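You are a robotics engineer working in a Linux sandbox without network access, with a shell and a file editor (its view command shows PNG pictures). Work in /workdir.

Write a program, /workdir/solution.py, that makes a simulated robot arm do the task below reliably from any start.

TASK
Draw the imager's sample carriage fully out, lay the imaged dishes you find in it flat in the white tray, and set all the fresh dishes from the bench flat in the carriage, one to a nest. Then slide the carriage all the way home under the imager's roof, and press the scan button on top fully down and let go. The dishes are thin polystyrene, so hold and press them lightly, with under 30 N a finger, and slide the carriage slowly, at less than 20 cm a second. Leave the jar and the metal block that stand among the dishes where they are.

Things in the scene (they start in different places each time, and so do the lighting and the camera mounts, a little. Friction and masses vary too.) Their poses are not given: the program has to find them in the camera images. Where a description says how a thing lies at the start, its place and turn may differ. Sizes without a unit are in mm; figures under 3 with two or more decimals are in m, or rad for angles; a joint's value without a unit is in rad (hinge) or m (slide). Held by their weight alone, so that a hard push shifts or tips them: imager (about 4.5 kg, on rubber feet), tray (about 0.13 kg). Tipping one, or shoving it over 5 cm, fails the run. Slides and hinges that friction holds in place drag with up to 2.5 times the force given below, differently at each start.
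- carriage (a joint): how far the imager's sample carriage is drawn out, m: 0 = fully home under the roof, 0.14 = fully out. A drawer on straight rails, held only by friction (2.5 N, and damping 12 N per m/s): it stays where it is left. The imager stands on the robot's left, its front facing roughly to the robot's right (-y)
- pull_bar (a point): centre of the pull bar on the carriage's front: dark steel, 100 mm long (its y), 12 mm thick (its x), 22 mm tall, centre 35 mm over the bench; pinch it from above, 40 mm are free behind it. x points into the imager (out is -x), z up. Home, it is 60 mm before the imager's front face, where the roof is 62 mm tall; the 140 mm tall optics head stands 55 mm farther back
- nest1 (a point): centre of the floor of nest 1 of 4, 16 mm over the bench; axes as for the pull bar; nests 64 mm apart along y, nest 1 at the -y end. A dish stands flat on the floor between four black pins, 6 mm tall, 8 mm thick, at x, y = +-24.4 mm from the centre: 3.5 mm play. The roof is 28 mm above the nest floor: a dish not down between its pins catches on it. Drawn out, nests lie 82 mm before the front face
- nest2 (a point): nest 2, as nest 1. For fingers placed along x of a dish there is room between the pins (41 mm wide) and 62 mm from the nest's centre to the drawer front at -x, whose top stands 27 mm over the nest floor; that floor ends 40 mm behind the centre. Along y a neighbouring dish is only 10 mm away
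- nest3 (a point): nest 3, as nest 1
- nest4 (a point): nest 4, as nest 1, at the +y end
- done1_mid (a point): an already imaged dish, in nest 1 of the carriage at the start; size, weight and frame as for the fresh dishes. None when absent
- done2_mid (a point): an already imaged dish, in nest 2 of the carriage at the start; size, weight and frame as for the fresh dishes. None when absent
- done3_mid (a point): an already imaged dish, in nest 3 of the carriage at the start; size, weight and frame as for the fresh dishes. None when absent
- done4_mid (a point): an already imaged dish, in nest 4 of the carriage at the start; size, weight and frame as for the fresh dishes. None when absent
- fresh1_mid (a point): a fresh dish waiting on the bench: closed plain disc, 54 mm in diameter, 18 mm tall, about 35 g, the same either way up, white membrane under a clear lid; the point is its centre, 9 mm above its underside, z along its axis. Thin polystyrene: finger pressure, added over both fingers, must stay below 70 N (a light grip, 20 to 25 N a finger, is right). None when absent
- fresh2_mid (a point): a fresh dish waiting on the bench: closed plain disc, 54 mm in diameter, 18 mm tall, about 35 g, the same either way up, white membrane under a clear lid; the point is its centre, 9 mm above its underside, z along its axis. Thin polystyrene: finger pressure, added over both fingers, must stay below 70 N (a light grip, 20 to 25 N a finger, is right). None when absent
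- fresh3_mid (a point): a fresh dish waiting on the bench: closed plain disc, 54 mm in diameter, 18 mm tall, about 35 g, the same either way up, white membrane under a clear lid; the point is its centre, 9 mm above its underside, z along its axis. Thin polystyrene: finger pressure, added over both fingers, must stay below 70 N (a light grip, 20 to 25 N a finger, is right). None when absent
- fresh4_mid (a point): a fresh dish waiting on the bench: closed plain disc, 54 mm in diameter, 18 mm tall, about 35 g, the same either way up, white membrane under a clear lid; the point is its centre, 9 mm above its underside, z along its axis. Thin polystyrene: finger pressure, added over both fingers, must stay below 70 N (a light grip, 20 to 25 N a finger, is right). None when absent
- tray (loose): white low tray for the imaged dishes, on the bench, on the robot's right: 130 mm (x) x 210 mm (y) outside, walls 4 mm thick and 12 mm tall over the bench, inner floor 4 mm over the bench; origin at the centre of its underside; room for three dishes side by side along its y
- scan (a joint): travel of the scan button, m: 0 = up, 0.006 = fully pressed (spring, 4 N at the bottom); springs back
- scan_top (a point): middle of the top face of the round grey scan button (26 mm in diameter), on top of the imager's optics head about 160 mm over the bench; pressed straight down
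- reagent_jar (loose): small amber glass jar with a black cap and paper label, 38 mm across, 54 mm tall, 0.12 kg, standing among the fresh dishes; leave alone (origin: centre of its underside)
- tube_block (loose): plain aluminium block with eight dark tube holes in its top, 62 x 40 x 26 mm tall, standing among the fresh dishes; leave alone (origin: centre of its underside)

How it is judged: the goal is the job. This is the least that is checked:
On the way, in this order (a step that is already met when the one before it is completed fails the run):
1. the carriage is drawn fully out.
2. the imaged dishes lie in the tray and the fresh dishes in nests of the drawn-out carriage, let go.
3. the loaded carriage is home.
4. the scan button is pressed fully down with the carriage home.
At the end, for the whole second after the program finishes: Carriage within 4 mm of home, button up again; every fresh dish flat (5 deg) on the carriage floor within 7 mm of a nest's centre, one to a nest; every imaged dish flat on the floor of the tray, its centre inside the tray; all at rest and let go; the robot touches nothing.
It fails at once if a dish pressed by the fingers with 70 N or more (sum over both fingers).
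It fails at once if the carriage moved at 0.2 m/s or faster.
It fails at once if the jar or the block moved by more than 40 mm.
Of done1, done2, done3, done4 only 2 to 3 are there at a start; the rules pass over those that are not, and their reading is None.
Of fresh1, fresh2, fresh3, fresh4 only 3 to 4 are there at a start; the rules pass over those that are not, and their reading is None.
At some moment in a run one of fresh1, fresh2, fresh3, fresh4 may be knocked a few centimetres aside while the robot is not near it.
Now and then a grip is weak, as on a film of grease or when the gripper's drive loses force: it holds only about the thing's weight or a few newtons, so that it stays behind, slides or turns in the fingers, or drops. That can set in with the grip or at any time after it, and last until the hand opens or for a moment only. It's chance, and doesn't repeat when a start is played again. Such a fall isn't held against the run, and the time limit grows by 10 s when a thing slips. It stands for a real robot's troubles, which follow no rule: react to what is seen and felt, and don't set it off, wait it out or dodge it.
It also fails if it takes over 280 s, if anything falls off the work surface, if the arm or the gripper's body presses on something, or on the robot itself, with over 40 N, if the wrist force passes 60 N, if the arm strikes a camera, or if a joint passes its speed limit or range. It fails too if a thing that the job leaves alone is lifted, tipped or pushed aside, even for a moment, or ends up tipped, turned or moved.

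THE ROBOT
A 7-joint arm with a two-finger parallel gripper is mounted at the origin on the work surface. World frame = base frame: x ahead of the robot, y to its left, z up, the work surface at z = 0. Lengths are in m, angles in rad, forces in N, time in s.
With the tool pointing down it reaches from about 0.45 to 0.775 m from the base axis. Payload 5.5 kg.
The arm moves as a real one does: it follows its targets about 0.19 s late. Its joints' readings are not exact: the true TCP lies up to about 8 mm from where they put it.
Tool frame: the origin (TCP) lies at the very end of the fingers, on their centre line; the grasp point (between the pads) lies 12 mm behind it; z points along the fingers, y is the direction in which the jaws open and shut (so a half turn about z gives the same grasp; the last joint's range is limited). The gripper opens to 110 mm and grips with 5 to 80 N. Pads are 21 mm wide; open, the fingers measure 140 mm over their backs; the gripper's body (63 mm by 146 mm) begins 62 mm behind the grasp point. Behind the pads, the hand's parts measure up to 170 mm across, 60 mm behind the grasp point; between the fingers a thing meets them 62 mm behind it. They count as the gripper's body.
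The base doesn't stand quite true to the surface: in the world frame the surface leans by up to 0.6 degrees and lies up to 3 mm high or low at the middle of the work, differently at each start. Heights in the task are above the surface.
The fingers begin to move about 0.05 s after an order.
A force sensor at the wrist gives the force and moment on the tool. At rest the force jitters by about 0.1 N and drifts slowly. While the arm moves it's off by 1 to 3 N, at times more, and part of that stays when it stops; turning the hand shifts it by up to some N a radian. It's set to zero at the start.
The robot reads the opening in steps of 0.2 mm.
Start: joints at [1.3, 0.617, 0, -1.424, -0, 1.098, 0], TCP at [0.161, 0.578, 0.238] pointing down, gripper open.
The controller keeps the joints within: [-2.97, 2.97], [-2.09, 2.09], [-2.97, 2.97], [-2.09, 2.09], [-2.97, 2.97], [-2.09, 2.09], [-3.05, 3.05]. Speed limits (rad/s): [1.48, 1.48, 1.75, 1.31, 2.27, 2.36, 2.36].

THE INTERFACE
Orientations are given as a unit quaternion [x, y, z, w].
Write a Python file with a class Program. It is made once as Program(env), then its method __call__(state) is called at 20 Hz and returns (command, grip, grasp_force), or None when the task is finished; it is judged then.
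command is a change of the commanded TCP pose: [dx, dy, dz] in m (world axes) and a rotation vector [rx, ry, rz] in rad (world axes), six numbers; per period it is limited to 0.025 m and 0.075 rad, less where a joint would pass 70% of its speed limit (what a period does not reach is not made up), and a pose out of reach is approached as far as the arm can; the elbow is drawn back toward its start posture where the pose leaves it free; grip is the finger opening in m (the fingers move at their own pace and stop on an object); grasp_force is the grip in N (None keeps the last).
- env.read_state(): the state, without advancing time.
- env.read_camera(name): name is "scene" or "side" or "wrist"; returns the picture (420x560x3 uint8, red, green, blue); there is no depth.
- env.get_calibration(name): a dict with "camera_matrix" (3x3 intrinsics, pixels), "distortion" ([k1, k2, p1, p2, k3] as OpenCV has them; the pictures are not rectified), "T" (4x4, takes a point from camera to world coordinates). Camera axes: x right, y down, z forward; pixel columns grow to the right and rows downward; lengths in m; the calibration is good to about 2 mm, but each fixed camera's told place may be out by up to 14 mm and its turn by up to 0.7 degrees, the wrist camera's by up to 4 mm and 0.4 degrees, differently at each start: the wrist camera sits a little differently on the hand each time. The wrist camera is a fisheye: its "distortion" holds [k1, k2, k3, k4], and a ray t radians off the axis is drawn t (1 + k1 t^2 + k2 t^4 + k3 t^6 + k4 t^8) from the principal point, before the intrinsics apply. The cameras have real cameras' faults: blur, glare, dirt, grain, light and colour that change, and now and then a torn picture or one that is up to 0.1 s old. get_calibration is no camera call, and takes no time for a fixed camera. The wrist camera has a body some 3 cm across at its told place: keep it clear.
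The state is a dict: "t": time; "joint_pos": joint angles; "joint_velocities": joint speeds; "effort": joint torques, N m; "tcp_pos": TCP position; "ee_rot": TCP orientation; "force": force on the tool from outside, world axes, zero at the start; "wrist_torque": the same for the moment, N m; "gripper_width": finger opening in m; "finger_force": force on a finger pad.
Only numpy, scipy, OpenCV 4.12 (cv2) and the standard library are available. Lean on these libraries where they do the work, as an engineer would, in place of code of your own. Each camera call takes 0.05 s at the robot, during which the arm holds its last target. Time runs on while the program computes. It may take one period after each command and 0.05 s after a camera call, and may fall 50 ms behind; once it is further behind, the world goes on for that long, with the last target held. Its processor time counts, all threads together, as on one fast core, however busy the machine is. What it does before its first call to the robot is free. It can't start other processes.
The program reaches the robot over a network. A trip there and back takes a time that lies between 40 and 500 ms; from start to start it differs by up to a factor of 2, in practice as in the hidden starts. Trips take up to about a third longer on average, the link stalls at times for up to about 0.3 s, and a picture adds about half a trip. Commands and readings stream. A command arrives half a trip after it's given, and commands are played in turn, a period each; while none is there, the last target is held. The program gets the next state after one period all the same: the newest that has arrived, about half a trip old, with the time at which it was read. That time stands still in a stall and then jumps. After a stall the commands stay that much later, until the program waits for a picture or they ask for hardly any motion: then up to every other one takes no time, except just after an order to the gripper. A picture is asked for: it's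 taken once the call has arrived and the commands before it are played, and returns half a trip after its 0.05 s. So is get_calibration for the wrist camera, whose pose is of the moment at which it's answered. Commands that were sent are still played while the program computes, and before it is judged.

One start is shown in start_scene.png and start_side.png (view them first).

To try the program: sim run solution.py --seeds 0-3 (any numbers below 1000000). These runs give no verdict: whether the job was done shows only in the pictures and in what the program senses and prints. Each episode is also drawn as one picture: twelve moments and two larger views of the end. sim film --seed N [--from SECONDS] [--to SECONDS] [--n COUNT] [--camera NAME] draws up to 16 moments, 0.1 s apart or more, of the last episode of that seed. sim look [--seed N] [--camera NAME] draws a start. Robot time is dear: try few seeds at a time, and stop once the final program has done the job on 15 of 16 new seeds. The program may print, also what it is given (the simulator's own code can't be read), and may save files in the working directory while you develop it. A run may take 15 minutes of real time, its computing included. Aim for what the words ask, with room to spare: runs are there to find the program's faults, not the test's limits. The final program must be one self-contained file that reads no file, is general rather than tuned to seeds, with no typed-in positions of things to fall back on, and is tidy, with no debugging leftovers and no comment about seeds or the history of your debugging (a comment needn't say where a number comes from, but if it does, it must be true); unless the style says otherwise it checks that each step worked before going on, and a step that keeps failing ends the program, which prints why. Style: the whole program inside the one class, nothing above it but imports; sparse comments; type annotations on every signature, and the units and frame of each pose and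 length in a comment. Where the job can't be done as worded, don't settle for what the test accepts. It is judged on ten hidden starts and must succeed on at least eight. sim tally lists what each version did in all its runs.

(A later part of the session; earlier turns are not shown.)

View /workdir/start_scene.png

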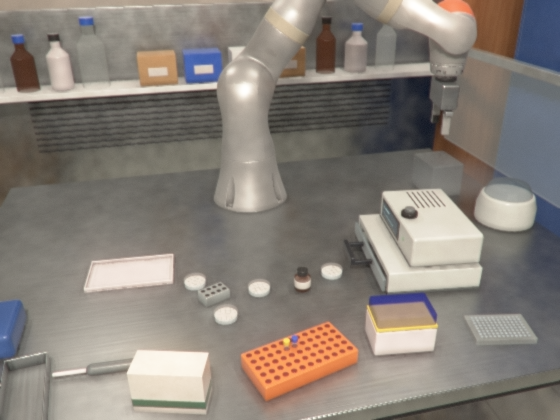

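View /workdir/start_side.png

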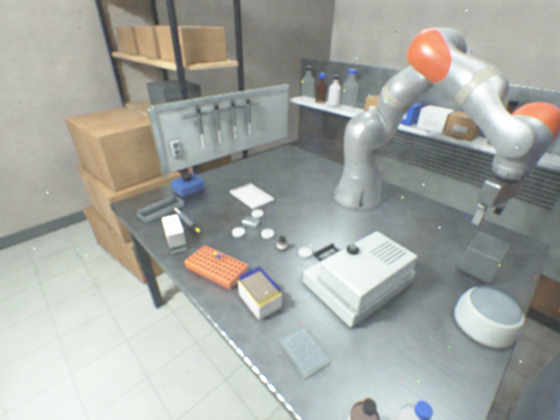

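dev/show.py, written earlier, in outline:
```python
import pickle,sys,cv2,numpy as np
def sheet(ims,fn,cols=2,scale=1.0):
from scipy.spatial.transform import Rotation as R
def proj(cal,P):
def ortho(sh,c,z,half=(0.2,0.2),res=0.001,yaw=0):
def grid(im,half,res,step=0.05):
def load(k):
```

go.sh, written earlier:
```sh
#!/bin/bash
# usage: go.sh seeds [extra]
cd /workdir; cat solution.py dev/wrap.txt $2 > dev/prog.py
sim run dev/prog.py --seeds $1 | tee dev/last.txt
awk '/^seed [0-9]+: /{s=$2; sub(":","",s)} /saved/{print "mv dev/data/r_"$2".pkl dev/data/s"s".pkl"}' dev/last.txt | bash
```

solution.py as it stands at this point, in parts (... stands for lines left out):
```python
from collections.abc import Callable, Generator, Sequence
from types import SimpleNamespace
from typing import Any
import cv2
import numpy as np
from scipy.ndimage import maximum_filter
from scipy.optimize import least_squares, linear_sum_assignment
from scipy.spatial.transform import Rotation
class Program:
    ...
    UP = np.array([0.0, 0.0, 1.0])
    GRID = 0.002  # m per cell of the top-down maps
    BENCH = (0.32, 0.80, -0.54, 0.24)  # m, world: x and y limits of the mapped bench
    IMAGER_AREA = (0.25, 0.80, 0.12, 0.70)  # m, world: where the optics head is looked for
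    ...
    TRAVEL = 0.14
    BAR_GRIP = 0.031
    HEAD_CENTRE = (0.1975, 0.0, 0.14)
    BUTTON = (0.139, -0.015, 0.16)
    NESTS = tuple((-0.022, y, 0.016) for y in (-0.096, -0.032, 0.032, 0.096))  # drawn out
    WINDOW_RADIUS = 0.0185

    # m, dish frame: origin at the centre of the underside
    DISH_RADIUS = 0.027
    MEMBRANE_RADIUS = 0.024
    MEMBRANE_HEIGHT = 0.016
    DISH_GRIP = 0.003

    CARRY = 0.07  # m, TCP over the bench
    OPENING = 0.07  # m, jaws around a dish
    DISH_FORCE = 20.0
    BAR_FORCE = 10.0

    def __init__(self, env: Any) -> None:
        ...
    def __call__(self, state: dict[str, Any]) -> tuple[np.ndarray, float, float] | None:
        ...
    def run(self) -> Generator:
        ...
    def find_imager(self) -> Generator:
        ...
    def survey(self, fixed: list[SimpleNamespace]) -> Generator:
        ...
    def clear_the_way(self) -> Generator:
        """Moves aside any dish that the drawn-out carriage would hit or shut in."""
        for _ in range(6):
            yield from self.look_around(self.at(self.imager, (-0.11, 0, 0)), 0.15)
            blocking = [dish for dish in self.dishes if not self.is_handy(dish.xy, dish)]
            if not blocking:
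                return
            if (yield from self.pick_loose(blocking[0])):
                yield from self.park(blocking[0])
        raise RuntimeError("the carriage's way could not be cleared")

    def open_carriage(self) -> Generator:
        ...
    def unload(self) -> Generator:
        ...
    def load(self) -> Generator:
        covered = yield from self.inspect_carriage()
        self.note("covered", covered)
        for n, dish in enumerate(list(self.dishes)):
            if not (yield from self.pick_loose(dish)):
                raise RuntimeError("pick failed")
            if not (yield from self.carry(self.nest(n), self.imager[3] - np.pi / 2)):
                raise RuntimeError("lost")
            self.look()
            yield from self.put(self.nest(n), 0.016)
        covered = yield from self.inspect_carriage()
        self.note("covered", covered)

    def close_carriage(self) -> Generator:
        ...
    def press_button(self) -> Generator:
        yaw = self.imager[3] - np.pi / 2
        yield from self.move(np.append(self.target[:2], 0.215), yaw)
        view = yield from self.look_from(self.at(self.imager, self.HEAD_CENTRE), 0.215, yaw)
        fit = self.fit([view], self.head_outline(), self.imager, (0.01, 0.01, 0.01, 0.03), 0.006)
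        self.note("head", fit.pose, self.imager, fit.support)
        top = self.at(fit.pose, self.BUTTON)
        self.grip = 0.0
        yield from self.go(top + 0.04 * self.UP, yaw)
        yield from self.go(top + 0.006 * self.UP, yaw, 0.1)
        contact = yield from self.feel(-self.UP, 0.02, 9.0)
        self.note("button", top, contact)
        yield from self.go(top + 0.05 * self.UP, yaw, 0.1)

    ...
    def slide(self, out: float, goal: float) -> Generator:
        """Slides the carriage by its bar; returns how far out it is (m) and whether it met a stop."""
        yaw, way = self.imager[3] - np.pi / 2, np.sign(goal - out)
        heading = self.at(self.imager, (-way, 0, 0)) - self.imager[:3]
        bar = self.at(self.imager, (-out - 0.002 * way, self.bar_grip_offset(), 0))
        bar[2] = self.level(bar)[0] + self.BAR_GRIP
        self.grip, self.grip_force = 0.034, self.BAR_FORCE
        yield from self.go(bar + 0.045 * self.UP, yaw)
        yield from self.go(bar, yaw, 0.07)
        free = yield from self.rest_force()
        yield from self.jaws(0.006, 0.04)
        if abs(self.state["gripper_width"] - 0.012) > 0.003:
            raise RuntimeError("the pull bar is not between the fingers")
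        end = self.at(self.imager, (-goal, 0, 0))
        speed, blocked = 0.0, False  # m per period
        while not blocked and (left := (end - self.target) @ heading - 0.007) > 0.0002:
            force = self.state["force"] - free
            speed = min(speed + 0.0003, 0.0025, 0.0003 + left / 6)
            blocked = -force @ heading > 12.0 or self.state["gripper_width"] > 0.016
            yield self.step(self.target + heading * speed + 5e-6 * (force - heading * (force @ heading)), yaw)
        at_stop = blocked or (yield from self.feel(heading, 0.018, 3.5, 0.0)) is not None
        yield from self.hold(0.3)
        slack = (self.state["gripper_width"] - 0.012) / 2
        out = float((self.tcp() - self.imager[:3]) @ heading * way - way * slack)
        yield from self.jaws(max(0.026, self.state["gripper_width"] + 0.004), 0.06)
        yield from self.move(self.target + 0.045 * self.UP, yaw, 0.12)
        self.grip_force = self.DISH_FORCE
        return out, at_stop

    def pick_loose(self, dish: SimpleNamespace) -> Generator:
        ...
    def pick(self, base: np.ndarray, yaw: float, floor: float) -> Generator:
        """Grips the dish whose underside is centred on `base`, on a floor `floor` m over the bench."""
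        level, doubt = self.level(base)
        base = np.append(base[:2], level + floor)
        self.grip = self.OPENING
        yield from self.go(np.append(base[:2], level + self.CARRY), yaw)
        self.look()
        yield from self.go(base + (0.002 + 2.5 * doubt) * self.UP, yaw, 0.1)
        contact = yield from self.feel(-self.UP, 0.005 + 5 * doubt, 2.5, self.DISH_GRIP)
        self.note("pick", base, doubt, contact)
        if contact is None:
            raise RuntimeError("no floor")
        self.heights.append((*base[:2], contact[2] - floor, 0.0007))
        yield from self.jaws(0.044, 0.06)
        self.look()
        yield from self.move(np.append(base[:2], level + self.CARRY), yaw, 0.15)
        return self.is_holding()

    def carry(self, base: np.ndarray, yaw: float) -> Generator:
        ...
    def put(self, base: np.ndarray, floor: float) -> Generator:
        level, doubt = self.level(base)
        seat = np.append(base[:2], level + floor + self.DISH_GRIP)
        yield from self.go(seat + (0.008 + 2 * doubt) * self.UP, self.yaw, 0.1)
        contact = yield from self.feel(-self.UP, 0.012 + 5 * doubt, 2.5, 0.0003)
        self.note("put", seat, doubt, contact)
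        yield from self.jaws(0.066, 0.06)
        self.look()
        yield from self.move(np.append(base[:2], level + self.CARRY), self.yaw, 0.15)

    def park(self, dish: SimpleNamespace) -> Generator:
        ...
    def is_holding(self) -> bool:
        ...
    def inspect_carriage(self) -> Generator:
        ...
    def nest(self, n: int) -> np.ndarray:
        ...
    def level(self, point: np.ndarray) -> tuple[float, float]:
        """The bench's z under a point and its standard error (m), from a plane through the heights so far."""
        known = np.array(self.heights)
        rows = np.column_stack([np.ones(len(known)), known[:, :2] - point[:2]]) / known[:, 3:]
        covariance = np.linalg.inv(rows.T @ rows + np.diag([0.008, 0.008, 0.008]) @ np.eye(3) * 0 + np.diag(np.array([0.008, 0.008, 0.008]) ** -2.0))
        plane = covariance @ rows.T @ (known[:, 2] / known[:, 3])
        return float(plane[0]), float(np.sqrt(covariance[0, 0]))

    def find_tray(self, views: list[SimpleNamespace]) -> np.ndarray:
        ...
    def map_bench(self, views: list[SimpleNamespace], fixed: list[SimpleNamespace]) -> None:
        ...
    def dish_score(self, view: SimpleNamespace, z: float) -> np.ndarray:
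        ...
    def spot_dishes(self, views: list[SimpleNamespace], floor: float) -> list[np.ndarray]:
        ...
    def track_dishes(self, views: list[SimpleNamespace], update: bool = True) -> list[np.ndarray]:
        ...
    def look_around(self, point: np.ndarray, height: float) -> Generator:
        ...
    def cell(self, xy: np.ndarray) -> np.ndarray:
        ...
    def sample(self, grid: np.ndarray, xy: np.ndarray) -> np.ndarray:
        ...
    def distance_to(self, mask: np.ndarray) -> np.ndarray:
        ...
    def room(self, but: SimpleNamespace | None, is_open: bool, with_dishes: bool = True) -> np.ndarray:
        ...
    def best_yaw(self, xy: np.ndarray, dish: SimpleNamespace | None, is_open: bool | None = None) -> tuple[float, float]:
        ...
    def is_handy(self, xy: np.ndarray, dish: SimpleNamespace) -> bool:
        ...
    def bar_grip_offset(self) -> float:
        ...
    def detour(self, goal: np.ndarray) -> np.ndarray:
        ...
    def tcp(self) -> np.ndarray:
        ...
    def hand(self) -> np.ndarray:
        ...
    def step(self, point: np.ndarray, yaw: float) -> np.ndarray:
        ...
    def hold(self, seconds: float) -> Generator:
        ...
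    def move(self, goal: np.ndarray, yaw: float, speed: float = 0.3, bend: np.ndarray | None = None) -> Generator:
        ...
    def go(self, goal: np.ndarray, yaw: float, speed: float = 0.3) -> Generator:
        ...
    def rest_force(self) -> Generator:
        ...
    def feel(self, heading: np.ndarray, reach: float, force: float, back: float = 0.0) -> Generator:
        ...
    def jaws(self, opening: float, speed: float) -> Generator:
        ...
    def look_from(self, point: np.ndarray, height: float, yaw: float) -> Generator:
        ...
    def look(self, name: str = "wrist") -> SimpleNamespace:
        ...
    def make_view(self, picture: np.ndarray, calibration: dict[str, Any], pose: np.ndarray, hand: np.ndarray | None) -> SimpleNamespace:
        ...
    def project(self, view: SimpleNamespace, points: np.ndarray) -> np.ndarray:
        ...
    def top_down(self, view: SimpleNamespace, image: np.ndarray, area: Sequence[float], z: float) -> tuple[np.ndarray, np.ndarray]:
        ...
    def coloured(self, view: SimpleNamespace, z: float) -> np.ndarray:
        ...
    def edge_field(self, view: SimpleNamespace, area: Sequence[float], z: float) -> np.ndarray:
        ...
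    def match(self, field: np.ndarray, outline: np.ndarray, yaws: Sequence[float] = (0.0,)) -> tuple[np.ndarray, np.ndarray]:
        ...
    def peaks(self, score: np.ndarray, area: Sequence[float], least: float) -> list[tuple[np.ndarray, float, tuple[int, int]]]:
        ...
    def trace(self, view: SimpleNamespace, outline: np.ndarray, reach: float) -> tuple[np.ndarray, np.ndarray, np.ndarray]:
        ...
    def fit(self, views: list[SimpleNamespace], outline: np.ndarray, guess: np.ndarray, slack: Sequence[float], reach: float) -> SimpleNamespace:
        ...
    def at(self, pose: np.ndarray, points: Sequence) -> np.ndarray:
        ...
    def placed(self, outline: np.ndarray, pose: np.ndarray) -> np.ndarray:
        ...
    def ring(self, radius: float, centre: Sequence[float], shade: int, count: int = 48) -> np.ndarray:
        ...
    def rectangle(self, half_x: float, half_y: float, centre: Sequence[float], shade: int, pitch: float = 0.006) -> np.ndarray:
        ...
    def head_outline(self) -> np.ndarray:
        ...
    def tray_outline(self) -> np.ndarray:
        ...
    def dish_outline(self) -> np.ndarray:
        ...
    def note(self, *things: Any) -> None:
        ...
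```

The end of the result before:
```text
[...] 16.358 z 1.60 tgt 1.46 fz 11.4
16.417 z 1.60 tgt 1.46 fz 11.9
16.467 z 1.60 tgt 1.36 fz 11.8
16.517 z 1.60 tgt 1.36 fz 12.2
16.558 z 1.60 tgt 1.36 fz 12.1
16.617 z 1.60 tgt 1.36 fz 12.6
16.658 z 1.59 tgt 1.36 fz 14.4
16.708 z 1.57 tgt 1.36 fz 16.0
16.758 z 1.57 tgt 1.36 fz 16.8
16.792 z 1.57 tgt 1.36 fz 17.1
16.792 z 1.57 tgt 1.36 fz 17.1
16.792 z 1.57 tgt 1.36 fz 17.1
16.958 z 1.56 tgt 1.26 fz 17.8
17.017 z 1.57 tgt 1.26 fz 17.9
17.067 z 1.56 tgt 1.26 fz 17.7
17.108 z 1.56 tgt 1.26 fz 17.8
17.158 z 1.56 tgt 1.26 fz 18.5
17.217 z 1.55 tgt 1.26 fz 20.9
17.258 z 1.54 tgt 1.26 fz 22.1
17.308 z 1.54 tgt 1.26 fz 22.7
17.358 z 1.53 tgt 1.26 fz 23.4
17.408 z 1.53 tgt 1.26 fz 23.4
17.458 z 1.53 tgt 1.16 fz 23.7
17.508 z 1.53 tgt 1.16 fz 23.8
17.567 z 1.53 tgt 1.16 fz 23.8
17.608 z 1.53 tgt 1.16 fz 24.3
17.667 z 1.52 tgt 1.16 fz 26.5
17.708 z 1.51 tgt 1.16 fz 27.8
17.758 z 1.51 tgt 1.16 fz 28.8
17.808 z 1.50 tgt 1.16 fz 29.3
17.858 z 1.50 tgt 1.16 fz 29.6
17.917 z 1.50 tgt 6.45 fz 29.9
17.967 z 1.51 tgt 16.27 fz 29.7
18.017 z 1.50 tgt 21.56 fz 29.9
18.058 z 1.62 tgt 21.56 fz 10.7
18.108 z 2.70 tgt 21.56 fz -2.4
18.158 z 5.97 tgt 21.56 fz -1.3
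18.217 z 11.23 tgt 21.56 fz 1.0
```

```bash
cd /workdir; python3 - <<'EOF'
s=open('solution.py').read()
a=s.index('    def feel(');b=s.index('    def jaws(')
s=s[:a]+'''    def feel(self, heading: np.ndarray, reach: float, force: float, brisk: float = 0.0) -> Generator:
        """Creeps up to `reach` m until the force against it rises by `force` N; returns the TCP there, or None.

        The arm is very stiff, so the force is bounded by how far the target may lead it. Only the
        first `brisk` m, where whatever is met gives way, allow a longer lead.
        """
        rest, start = (yield from self.rest_force()), self.target
        while (self.tcp() - start) @ heading < reach:
            if (rest - self.state["force"]) @ heading > force:
                return self.tcp()
            most = 0.0016 if (self.target - start) @ heading < brisk else 0.00065  # m
            lead = (self.target - self.tcp()) @ heading
            yield self.step(self.target + heading * np.clip(most - lead, 0, most / 6), self.yaw)
        return None

    def shift(self, point: np.ndarray) -> Generator:
        """Puts the target at a point a few mm away at once."""
        yield self.step(point, self.yaw)
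        yield from self.hold(0.35)

'''+s[b:]
s=s.replace('''(yield from self.feel(heading, 0.018, 3.5, 0.0)) is not None
        yield from self.hold(0.3)''','''(yield from self.feel(heading, 0.018, 3.0, 0.018)) is not None
        yield from self.shift(self.target + heading * ((self.tcp() - self.target) @ heading))''')
s=s.replace('''0.005 + 5 * doubt, 2.5, self.DISH_GRIP)''','''0.01 + 5 * doubt, 2.0)''')
s=s.replace('''        self.heights.append((*base[:2], contact[2] - floor, 0.0007))
''','''        yield from self.shift(contact + self.DISH_GRIP * self.UP)
        self.heights.append((*base[:2], contact[2] - floor, 0.0007))
''')
s=s.replace('''        contact = yield from self.feel(-self.UP, 0.012 + 5 * doubt, 2.5, 0.0003)
''','''        self.grip_force = 10.0
        contact = yield from self.feel(-self.UP, 0.012 + 5 * doubt, 2.0, 0.011 - 0.5 * doubt)
        yield from self.shift(self.tcp() + 0.0004 * self.UP)
        self.grip_force = self.DISH_FORCE
''')
s=s.replace("DISH_GRIP = 0.003","DISH_GRIP = 0.0045")
s=s.replace('''        self.note("button", top, contact)
''','''        yield from self.shift(self.tcp() + 0.004 * self.UP)
        self.note("button", top, contact)
''')
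s=s.replace("np.diag([0.008, 0.008, 0.008]) @ np.eye(3) * 0 + np.diag(np.array([0.008, 0.008, 0.008]) ** -2.0)","np.eye(3) / 0.008 ** 2")
open('solution.py','w').write(s)
EOF
time dev/go.sh 0-2
```

```text
seed 0: ran (127.2 s, 1.38 s of it while the program computed)
  peaks (forces smoothed over 0.04 s; joint_speed as a share of its limit): {'wrist_N': 16.82, 'joint_speed': 0.7}
  printed:
    saved 91736
    7.9 calib [ 0.0033 -0.0003] [0.5231 0.2355 0.0062 1.3748] [0.5228 0.2417 0.0058 1.3762] 0.6195652173913043 0.5440613026819924
    10.7 resync [0.4439 0.1622 0.2   ] [0.4446 0.1641 0.2001] 0.005657220949557745
    17.4 tray [ 0.46   -0.35    0.0032  0.0524] [ 0.4602 -0.3509  0.0077  0.0754] 0.6928104575163399
    17.4 block [ 0.596  -0.152   0.0039  1.2217] [0.68, 0.17, 0.16]
    17.4 align scene [-0.03   0.014] 0.8858596285184225
    17.4 align side [0.    0.012] 0.9233910242716471
    17.4 jar [ 0.584 -0.002] [0.88, 0.33, 0.32]
    17.4 dishes [array([0.674, 0.064]), array([ 0.52 , -0.072]), array([0.426, 0.06 ])]
    33.2 out 0.14386952307357834 True
    35.6 windows [(0.0, 1.0, 0.0), (0.93, 1.0, 1.0), (0.01, 1.0, -0.0), (0.96, 0.5, 1.4)]
    35.6 carriage [0.5231 0.2349 0.006  1.3755] [0.5197 0.2362 0.0062 1.3697] 0.9375 0.001109895342437334 (0.004658985477282304, 0.0037885137266336017)
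    35.6 covered [True, False, True, False]
    43.5 pick [0.6094 0.1955 0.0206] 0.0038748244158311154 [0.6094 0.1955 0.022 ]
    56.9 put [ 0.4554 -0.2871  0.0134] 0.003483416933993786 [ 0.4554 -0.2871  0.012 ]
    65.4 pick [0.484  0.2211 0.0219] 0.0011952905014730693 [0.484  0.2211 0.0216]
    78.8 put [ 0.4602 -0.3509  0.013 ] 0.003719162150175845 [ 0.4602 -0.3509  0.012 ]
    84.9 windows [(0.76, 1.0, 1.0), (0.95, 1.0, 0.9), (0.94, 1.0, 1.2), (1.0, 0.57, 1.6)]
    84.9 carriage [0.5197 0.2362 0.0062 1.3697] [0.5196 0.2362 0.0066 1.369 ] 0.8826979472140762 0.0011310427879582725 (0.005753700882230967, 0.0005374455848441269)
    84.9 covered [False, False, False, False]
    86.8 dish [0.672 0.064] [0.6727 0.0631 0.0059 0.    ] 1.0 0.0015921167265885291 -0.2543942168677195
    91.9 pick [0.6727 0.0631 0.0059] 0.0012945750189633357 [0.6727 0.0631 0.0062]
    99.5 put [0.6092 0.1954 0.0265] 0.0004749600195872262 [0.6092 0.1954 0.0265]
    102.7 dish [ 0.522 -0.074] [ 0.5215 -0.0742  0.0058 -0.    ] 0.9583333333333334 0.0012697019343320792 -0.13654951199501325
    108.7 pick [ 0.5215 -0.0742  0.0058] 0.0015289006763127791 [ 0.5215 -0.0742  0.0046]
    116.8 put [0.5465 0.2082 0.0263] 0.0004575669764781525 [0.5465 0.2082 0.026 ]
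    119.7 dish [0.426 0.058] [ 0.4219  0.0575  0.0048 -0.    ] 0.125 -1.728318028634803e-05 0.4843840525500132
    123.9 pick [0.4219 0.0575 0.0047] 0.0007176382522829755 [0.4219 0.0575 0.0047]
    Stopped: pick failed.
seed 1: ran (121.87 s, 1.36 s of it while the program computed)
  peaks (forces smoothed over 0.04 s; joint_speed as a share of its limit): {'wrist_N': 20.21, 'joint_speed': 0.59}
  printed:
    saved 49292
    8.0 calib [0.0027 0.0015] [0.4987 0.1675 0.0011 1.7436] [0.5018 0.1728 0.0016 1.7448] 0.6363636363636364 0.5863309352517986
    16.2 tray [ 0.486  -0.302   0.0008  0.2618] [ 0.4878 -0.3057  0.0066  0.2783] 0.5660377358490566
    16.2 block [ 0.574  -0.17    0.0009  1.5708] [0.61, 0.17, 0.16]
    16.2 align scene [ 0.016 -0.002] 0.6454765647649765
    16.2 align side [0.    0.006] 0.8936665803194046
    16.2 jar [0.588 0.   ] [0.65, 0.33, 0.29]
    16.2 dishes [array([ 0.546, -0.064]), array([ 0.44 , -0.096]), array([ 0.706, -0.086]), array([ 0.466, -0.018])]
    31.2 out 0.1448876399472138 True
    33.7 windows [(0.81, 1.0, -1.9), (0.18, 1.0, -0.1), (0.24, 1.0, 0.1), (0.42, 0.5, 0.9)]
    33.7 carriage [0.5018 0.1649 0.0014 1.7442] [0.4999 0.166  0.0048 1.7446] 0.8125 -0.001871119799575073 (0.0010749098577985173, 0.0037952405684348214)
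    33.7 covered [False, True, True, True]
    42.5 pick [0.5352 0.1498 0.0171] 0.0038436821831606496 [0.5353 0.1498 0.0172]
    52.3 put [ 0.4703 -0.2441  0.0095] 0.002892170831463818 [ 0.4702 -0.2441  0.0111]
    59.6 pick [0.4722 0.1388 0.0172] 0.0008511820982048877 [0.4722 0.1388 0.0173]
    69.7 put [ 0.4878 -0.3057  0.0096] 0.00309198628392589 [ 0.4878 -0.3057  0.0113]
    77.4 pick [0.4092 0.1277 0.0173] 0.0008364411777441055 [0.4092 0.1277 0.0174]
    85.8 put [ 0.5054 -0.3672  0.0096] 0.0033846295453651004 [ 0.5054 -0.3672  0.019 ]
    91.5 windows [(0.79, 1.0, -1.9), (0.89, 1.0, -1.7), (0.59, 1.0, -1.5), (0.73, 0.61, 0.0)]
    91.5 carriage [0.4999 0.166  0.0048 1.7446] [0.5009 0.1666 0.0019 1.7472] 0.691699604743083 -0.0012604277077682142 (0.0012960343651813844, 0.00046034566725878937)
    91.5 covered [False, False, True, False]
    93.3 dish [ 0.546 -0.064] [ 0.5462 -0.0644  0.0012 -0.    ] 0.9375 0.0009670652148743162 0.2355849174881766
    98.8 pick [ 0.5462 -0.0644  0.0012] 0.0016088670995808355 [ 0.5462 -0.0644  0.0021]
    110.0 put [0.5992 0.1618 0.0218] 0.0007933321340619034 [0.5993 0.1618 0.017 ]
    113.7 dish [ 0.442 -0.1  ] [ 0.4386 -0.105   0.0021 -0.    ] 0.0625 4.977552465931711e-06 0.5628996527117379
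    118.4 pick [ 0.4386 -0.105   0.0021] 0.0009194087396816939 [ 0.4386 -0.105   0.0024]
    Stopped: pick failed.
seed 2: ran (170.77 s, 1.39 s of it while the program computed)
  peaks (forces smoothed over 0.04 s; joint_speed as a share of its limit): {'wrist_N': 18.01, 'joint_speed': 0.58}
  printed:
    saved 80282
    7.8 calib [ 0.0039 -0.0006] [0.4242 0.2365 0.0054 1.3985] [0.4225 0.2441 0.0035 1.3956] 0.7107142857142857 0.6287878787878788
    16.4 tray [ 0.406  -0.344   0.0024  0.1571] [ 0.4077 -0.3465  0.0003  0.1504] 0.5361305361305362
    16.4 block [ 0.578  -0.114   0.0029  2.0944] [0.61, 0.2, 0.15]
    16.4 align scene [0.014 0.014] 0.8855889042218527
    16.4 align side [0.034 0.038] 0.8779234091440836
    16.4 jar [ 0.544 -0.036] [0.83, 0.37, 0.34]
    16.4 dishes [array([ 0.636, -0.262]), array([ 0.526, -0.224]), array([ 0.464, -0.046])]
    31.4 out 0.1435428854068974 True
    33.9 windows [(0.22, 1.0, 2.3), (0.86, 1.0, 0.7), (0.22, 1.0, 1.2), (0.78, 0.66, 0.4)]
    33.9 carriage [0.4238 0.237  0.0045 1.397 ] [0.4236 0.2383 0.0015 1.3884] 0.821656050955414 0.0007922848105914797 (0.0034728336888001964, 0.003787616226880517)
    33.9 covered [True, False, True, False]
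    43.5 pick [0.5141 0.1992 0.0194] 0.0038767277023168496 [0.5141 0.1992 0.0187]
    57.0 put [ 0.3982 -0.2833  0.0103] 0.0034189084248825424 [ 0.3982 -0.2833  0.0081]
    65.9 pick [0.3882 0.2224 0.0188] 0.0011934915025310414 [0.3882 0.2224 0.0181]
    82.1 put [ 0.4077 -0.3465  0.0099] 0.0036790621565252826 [ 0.4078 -0.3466  0.0033]
    88.0 windows [(0.81, 1.0, 0.7), (0.88, 1.0, 0.6), (0.85, 1.0, 0.7), (0.79, 0.65, 0.1)]
    88.0 carriage [0.4236 0.2383 0.0015 1.3884] [0.4236 0.2381 0.0019 1.3927] 0.8414985590778098 0.0006864670606530804 (0.0023776740435300678, 0.0005372635971499997)
    88.0 covered [False, False, False, False]
    91.4 dish [ 0.636 -0.262] [ 0.6364 -0.2631  0.002  -0.    ] 0.9791666666666666 0.0010333627450380114 -0.21623227127251646
    93.0 resync [ 0.6364 -0.2631  0.072 ] [ 0.6312 -0.261   0.0724] 3.724797912114341e-05
    100.6 pick [ 0.6364 -0.2631  0.002 ] 0.0032377220615822117 [ 0.6364 -0.2631  0.001 ]
    110.2 put [0.5142 0.1995 0.023 ] 0.0005622773759949371 [0.5142 0.1994 0.0229]
    113.9 dish [ 0.526 -0.226] [ 0.5251 -0.2266  0.001  -0.    ] 0.9375 0.0009105191816792206 -0.21453150498991438
    119.3 pick [ 0.5251 -0.2266  0.001 ] 0.0008159383859902321 [ 0.5251 -0.2266  0.0005]
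    128.7 put [0.4512 0.2108 0.0229] 0.0004813584450358483 [0.4512 0.2108 0.0225]
    131.7 dish [ 0.434 -0.014] [ 0.4356 -0.015   0.0013 -0.    ] 0.875 0.0008898048590383966 -0.1822181689424729
    135.9 pick [ 0.4356 -0.015   0.0013] 0.000523009996198487 [ 0.4356 -0.015   0.0012]
    143.5 put [0.3882 0.2221 0.0227] 0.0005063263837859574 [0.3882 0.2221 0.0225]
    146.7 windows [(0.24, 1.0, 2.6), (0.3, 1.0, 2.8), (0.31, 1.0, 2.5), (0.63, 0.66, 0.3)]
    146.7 carriage [0.4236 0.2381 0.0019 1.3927] [ 0.4208  0.2381 -0.0058  1.3927] 0.6721311475409836 0.0003535415936714529 (0.0023705803269379517, 0.0004866564848477477)
    146.7 covered [True, True, True, False]
    157.8 in -0.0003045251044286524 True
    160.3 head [0.4257 0.2403 0.0031 1.3958] [ 0.4208  0.2381 -0.0058  1.3927] 0.6938775510204082
    168.2 button [0.4647 0.3745 0.1631] [0.4647 0.3746 0.1598]
    Done: dishes swapped, carriage home, scan started.
seed 0 drawn, picture: /workdir/pics/film_13_0.png
seed 1 drawn, picture: /workdir/pics/film_13_1.png
seed 2 drawn, picture: /workdir/pics/film_13_2.png
3 run

real	1m53.331s
user	0m0.043s
sys	0m0.020s
```

```bash
cd /workdir; python3 -c "
import sys;sys.path.insert(0,'dev')
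from show import *
import numpy as np
for k in (0,1,2):
  sh,L=load(k)
  ims=[]
  for s in sh:
    if s['who'][0] in('pick_loose','pick','load','put') :
      im=s['im'][130:310,190:370].copy(); im=cv2.resize(lg(im) if k==1 else im,None,fx=1.5,fy=1.5,interpolation=cv2.INTER_CUBIC)
      cv2.putText(im,'%s %.0f w%.1f f%.0f'%(s['who'][0],s['s']['t'],s['s']['gripper_width']*1e3,s['s']['finger_force']),(2,14),0,0.5,(255,0,0),1); ims.append(im)
  sheet(ims,'dev/%s.png'%'abc'[k],6)
sh,L=load(1)
for a,b in((77,87),(99,111),(118,122)):
  for r in L[(L[:,0]>a)&(L[:,0]<b)][::5]: print('%.2f z %.1f fz %.1f w %.1f ff %.1f'%(r[0],r[3]*1e3,r[9],r[13]*1e3,r[14]),r[10:13])
"
```

View /workdir/dev/a.png

View /workdir/dev/b.png

View /workdir/dev/c.png

```text
77.03 z 18.3 fz 0.1 w 70.1 ff 0.0 [-0.0108  0.0066 -0.0013]
77.29 z 17.7 fz 0.2 w 70.1 ff 0.0 [-0.01    0.0042  0.0003]
77.54 z 17.3 fz 12.6 w 70.1 ff 6.1 [-0.4143  0.3746 -0.0478]
77.78 z 20.8 fz 0.2 w 70.1 ff 0.0 [-0.0106 -0.0027  0.0096]
78.03 z 21.9 fz -0.1 w 67.5 ff 0.0 [-0.0002 -0.0001  0.0003]
78.28 z 21.9 fz -0.2 w 53.7 ff 13.7 [ 0.0191 -0.0054  0.0039]
78.54 z 21.9 fz -0.3 w 53.3 ff 20.0 [-0.0107 -0.0093  0.0098]
78.97 z 23.6 fz -1.4 w 53.3 ff 20.0 [-0.0145 -0.0069 -0.005 ]
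79.21 z 45.9 fz -0.4 w 53.3 ff 20.0 [-0.0079  0.0078  0.005 ]
79.46 z 68.0 fz 0.8 w 53.3 ff 20.0 [ 0.0091  0.0172 -0.0085]
79.71 z 71.1 fz 0.3 w 53.3 ff 20.0 [0.0274 0.0171 0.0049]
79.96 z 71.3 fz -0.1 w 53.3 ff 20.0 [ 0.0263  0.0094 -0.0016]
80.22 z 71.2 fz -0.0 w 53.3 ff 20.0 [0.0265 0.007  0.0058]
80.47 z 71.2 fz 0.1 w 53.3 ff 20.0 [ 0.017  -0.0039  0.0035]
80.72 z 71.2 fz 0.6 w 53.3 ff 20.0 [ 0.0017 -0.0157 -0.0004]
80.96 z 71.2 fz -0.6 w 53.3 ff 20.0 [-0.0063 -0.0071  0.0098]
81.22 z 71.1 fz 0.1 w 53.3 ff 20.0 [-0.0134 -0.0085  0.0078]
81.47 z 71.1 fz -0.8 w 53.3 ff 20.0 [-0.0294 -0.0011  0.0041]
81.72 z 71.1 fz 0.0 w 53.3 ff 20.0 [-0.0499 -0.0037  0.0086]
81.97 z 71.1 fz -0.6 w 53.3 ff 20.0 [-0.0614  0.003   0.0132]
82.22 z 71.1 fz -0.1 w 53.3 ff 20.0 [-0.0772  0.0018  0.0096]
82.47 z 71.1 fz -0.3 w 53.3 ff 20.0 [-0.0287  0.0159  0.0217]
82.72 z 70.5 fz 0.5 w 53.3 ff 20.0 [-0.0142  0.0064  0.0211]
82.97 z 58.9 fz 0.2 w 53.3 ff 20.0 [-0.0108  0.0017  0.0216]
83.22 z 38.1 fz -0.2 w 53.3 ff 20.0 [-0.0119  0.0031  0.0088]
83.46 z 26.1 fz -0.9 w 53.3 ff 20.0 [-0.0116  0.0059  0.0128]
83.61 z 24.7 fz -0.4 w 53.3 ff 20.0 [-0.0185  0.0051  0.0138]
83.97 z 24.4 fz -0.2 w 53.5 ff 10.0 [-0.0098  0.0137  0.0249]
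84.21 z 23.8 fz -0.2 w 53.5 ff 10.0 [-0.0172  0.009   0.0172]
84.47 z 22.7 fz -0.2 w 53.5 ff 10.0 [-0.0064  0.0069  0.022 ]
84.72 z 21.6 fz 0.1 w 53.5 ff 10.0 [0.0025 0.0074 0.0127]
84.97 z 20.6 fz -0.1 w 53.5 ff 10.0 [0.0018 0.007  0.0159]
85.22 z 19.6 fz 0.0 w 53.5 ff 10.0 [-0.0098  0.0113  0.0239]
85.47 z 18.6 fz 3.1 w 53.5 ff 10.0 [0.1486 0.0837 0.0132]
85.72 z 18.8 fz 1.1 w 53.5 ff 10.0 [-0.1165 -0.0207  0.0206]
85.97 z 19.3 fz -0.4 w 53.5 ff 10.0 [-0.0067  0.0118  0.0076]
86.21 z 19.4 fz 0.2 w 61.6 ff 0.0 [-0.0102  0.0108  0.0147]
86.71 z 19.4 fz 0.0 w 66.0 ff 0.0 [-0.0132  0.0047  0.021 ]
86.96 z 30.0 fz -0.8 w 66.0 ff 0.0 [-0.0117  0.0062  0.0177]
99.01 z 2.6 fz -0.4 w 70.1 ff 0.0 [-0.0172  0.007   0.0012]
99.26 z 6.2 fz 0.3 w 70.1 ff 0.0 [-0.005   0.0013 -0.0021]
99.51 z 6.6 fz 0.2 w 64.5 ff 0.0 [-0.0086 -0.0064  0.0012]
99.76 z 6.6 fz -0.0 w 53.3 ff 20.0 [-0.0255 -0.0067  0.0073]
100.00 z 6.6 fz -0.3 w 53.3 ff 20.0 [-0.0334 -0.0148 -0.004 ]
100.43 z 7.8 fz -1.3 w 53.3 ff 20.0 [-0.006   0.0115  0.0098]
100.68 z 28.9 fz -0.5 w 53.3 ff 20.0 [-0.0122  0.0016 -0.0021]
100.93 z 60.1 fz 0.7 w 53.3 ff 20.0 [-0.0173 -0.0085 -0.0058]
101.17 z 70.2 fz 0.1 w 53.3 ff 20.0 [-0.0189 -0.0217  0.0088]
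101.43 z 71.2 fz -0.7 w 53.3 ff 20.0 [-0.0203 -0.0212  0.0021]
101.68 z 71.2 fz -0.2 w 53.3 ff 20.0 [-0.0365  0.002   0.0071]
101.92 z 71.2 fz -0.1 w 53.3 ff 20.0 [-0.0461  0.0357  0.0035]
102.18 z 71.2 fz 0.2 w 53.3 ff 20.0 [-0.0456  0.0429  0.004 ]
102.43 z 71.3 fz -0.2 w 53.3 ff 20.0 [-0.0414  0.0388 -0.009 ]
102.68 z 71.2 fz -0.3 w 53.3 ff 20.0 [-0.0117  0.0247 -0.0024]
102.92 z 71.2 fz -0.4 w 53.3 ff 20.0 [0.0117 0.0027 0.0137]
103.18 z 71.2 fz -0.4 w 53.3 ff 20.0 [ 0.0315 -0.0184  0.0005]
103.42 z 71.2 fz -0.1 w 53.3 ff 20.0 [ 0.0417 -0.0461 -0.0028]
103.68 z 71.2 fz -0.1 w 53.3 ff 20.0 [ 0.0083 -0.0133  0.0092]
104.11 z 71.2 fz 0.1 w 53.3 ff 20.0 [-0.0145  0.0021 -0.0005]
104.35 z 64.7 fz 1.0 w 53.3 ff 20.0 [-0.0198  0.0176  0.0076]
104.61 z 43.4 fz -0.5 w 53.3 ff 20.0 [-0.0033 -0.0031  0.0038]
104.86 z 32.5 fz -0.6 w 53.3 ff 20.0 [-0.0077 -0.0132  0.0041]
105.11 z 31.4 fz -0.1 w 53.5 ff 10.0 [-0.0102  0.0071  0.0066]
105.36 z 31.3 fz 0.1 w 53.5 ff 10.0 [-0.0152  0.0006 -0.0009]
105.60 z 30.4 fz -0.2 w 53.5 ff 10.0 [0.0007 0.0069 0.0004]
105.86 z 29.1 fz 0.0 w 53.5 ff 10.0 [-0.0136 -0.0041 -0.0025]
106.11 z 27.8 fz -0.0 w 53.5 ff 10.0 [-0.0061 -0.0024 -0.0037]
106.36 z 26.5 fz -0.1 w 53.5 ff 10.0 [-0.009   0.0145 -0.0023]
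106.60 z 25.3 fz -0.1 w 53.5 ff 10.0 [-0.0084  0.0146  0.0034]
106.86 z 24.0 fz -0.1 w 53.5 ff 10.0 [-0.0086  0.0018  0.0089]
107.11 z 22.8 fz 0.1 w 53.5 ff 10.0 [-0.0109  0.002  -0.0013]
107.36 z 21.5 fz 1.0 w 53.5 ff 10.0 [-0.0346  0.0253  0.0124]
107.61 z 20.8 fz 0.8 w 53.7 ff 10.0 [-0.0287  0.0017  0.0085]
107.86 z 20.4 fz 0.9 w 53.7 ff 10.0 [-0.0113  0.0019  0.0058]
108.11 z 19.9 fz 1.1 w 53.7 ff 10.0 [-0.0216 -0.0006  0.0104]
108.36 z 19.4 fz 1.2 w 53.7 ff 10.0 [-0.0219  0.0011  0.0085]
108.61 z 18.9 fz 1.1 w 53.7 ff 10.0 [-0.0295 -0.0048 -0.0002]
108.86 z 18.4 fz 1.1 w 53.7 ff 10.0 [-0.0293 -0.0064 -0.0009]
109.11 z 17.9 fz 1.1 w 53.7 ff 10.0 [-0.0187 -0.0088  0.0093]
109.36 z 17.4 fz 0.9 w 53.7 ff 10.0 [-0.0254 -0.0002  0.0018]
109.61 z 17.0 fz 4.4 w 53.7 ff 11.8 [-0.1662  0.0648  0.0014]
109.86 z 17.1 fz 1.0 w 53.7 ff 10.6 [-0.0508 -0.0007  0.0128]
110.11 z 17.4 fz -0.2 w 53.5 ff 16.0 [-0.0214  0.0024  0.0097]
110.35 z 17.4 fz 0.0 w 62.9 ff 0.0 [-0.0125 -0.0093 -0.0039]
110.78 z 17.4 fz 0.0 w 66.0 ff 0.0 [-0.0118  0.0002  0.0095]
118.03 z 3.1 fz 0.2 w 70.1 ff 0.0 [-0.0203 -0.0098  0.0001]
118.28 z 2.6 fz 0.3 w 70.1 ff 0.0 [-0.0076 -0.011   0.0017]
118.53 z 2.4 fz 12.4 w 69.9 ff 6.4 [-0.2877  0.4334 -0.1048]
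118.78 z 6.3 fz 0.2 w 70.1 ff 0.0 [-0.0035  0.0009  0.0078]
119.03 z 6.9 fz 0.1 w 64.8 ff 0.0 [-0.0195 -0.0024 -0.0001]
119.22 z 6.9 fz 0.3 w 53.5 ff 0.0 [-0.0089  0.0027 -0.0034]
119.84 z 6.9 fz 0.2 w 44.0 ff 0.0 [-0.0157 -0.0055 -0.0055]
120.09 z 9.8 fz -0.7 w 44.0 ff 0.0 [-0.018  -0.0075  0.0036]
120.34 z 33.0 fz 0.2 w 44.0 ff 0.0 [-0.0056  0.001  -0.0089]
```

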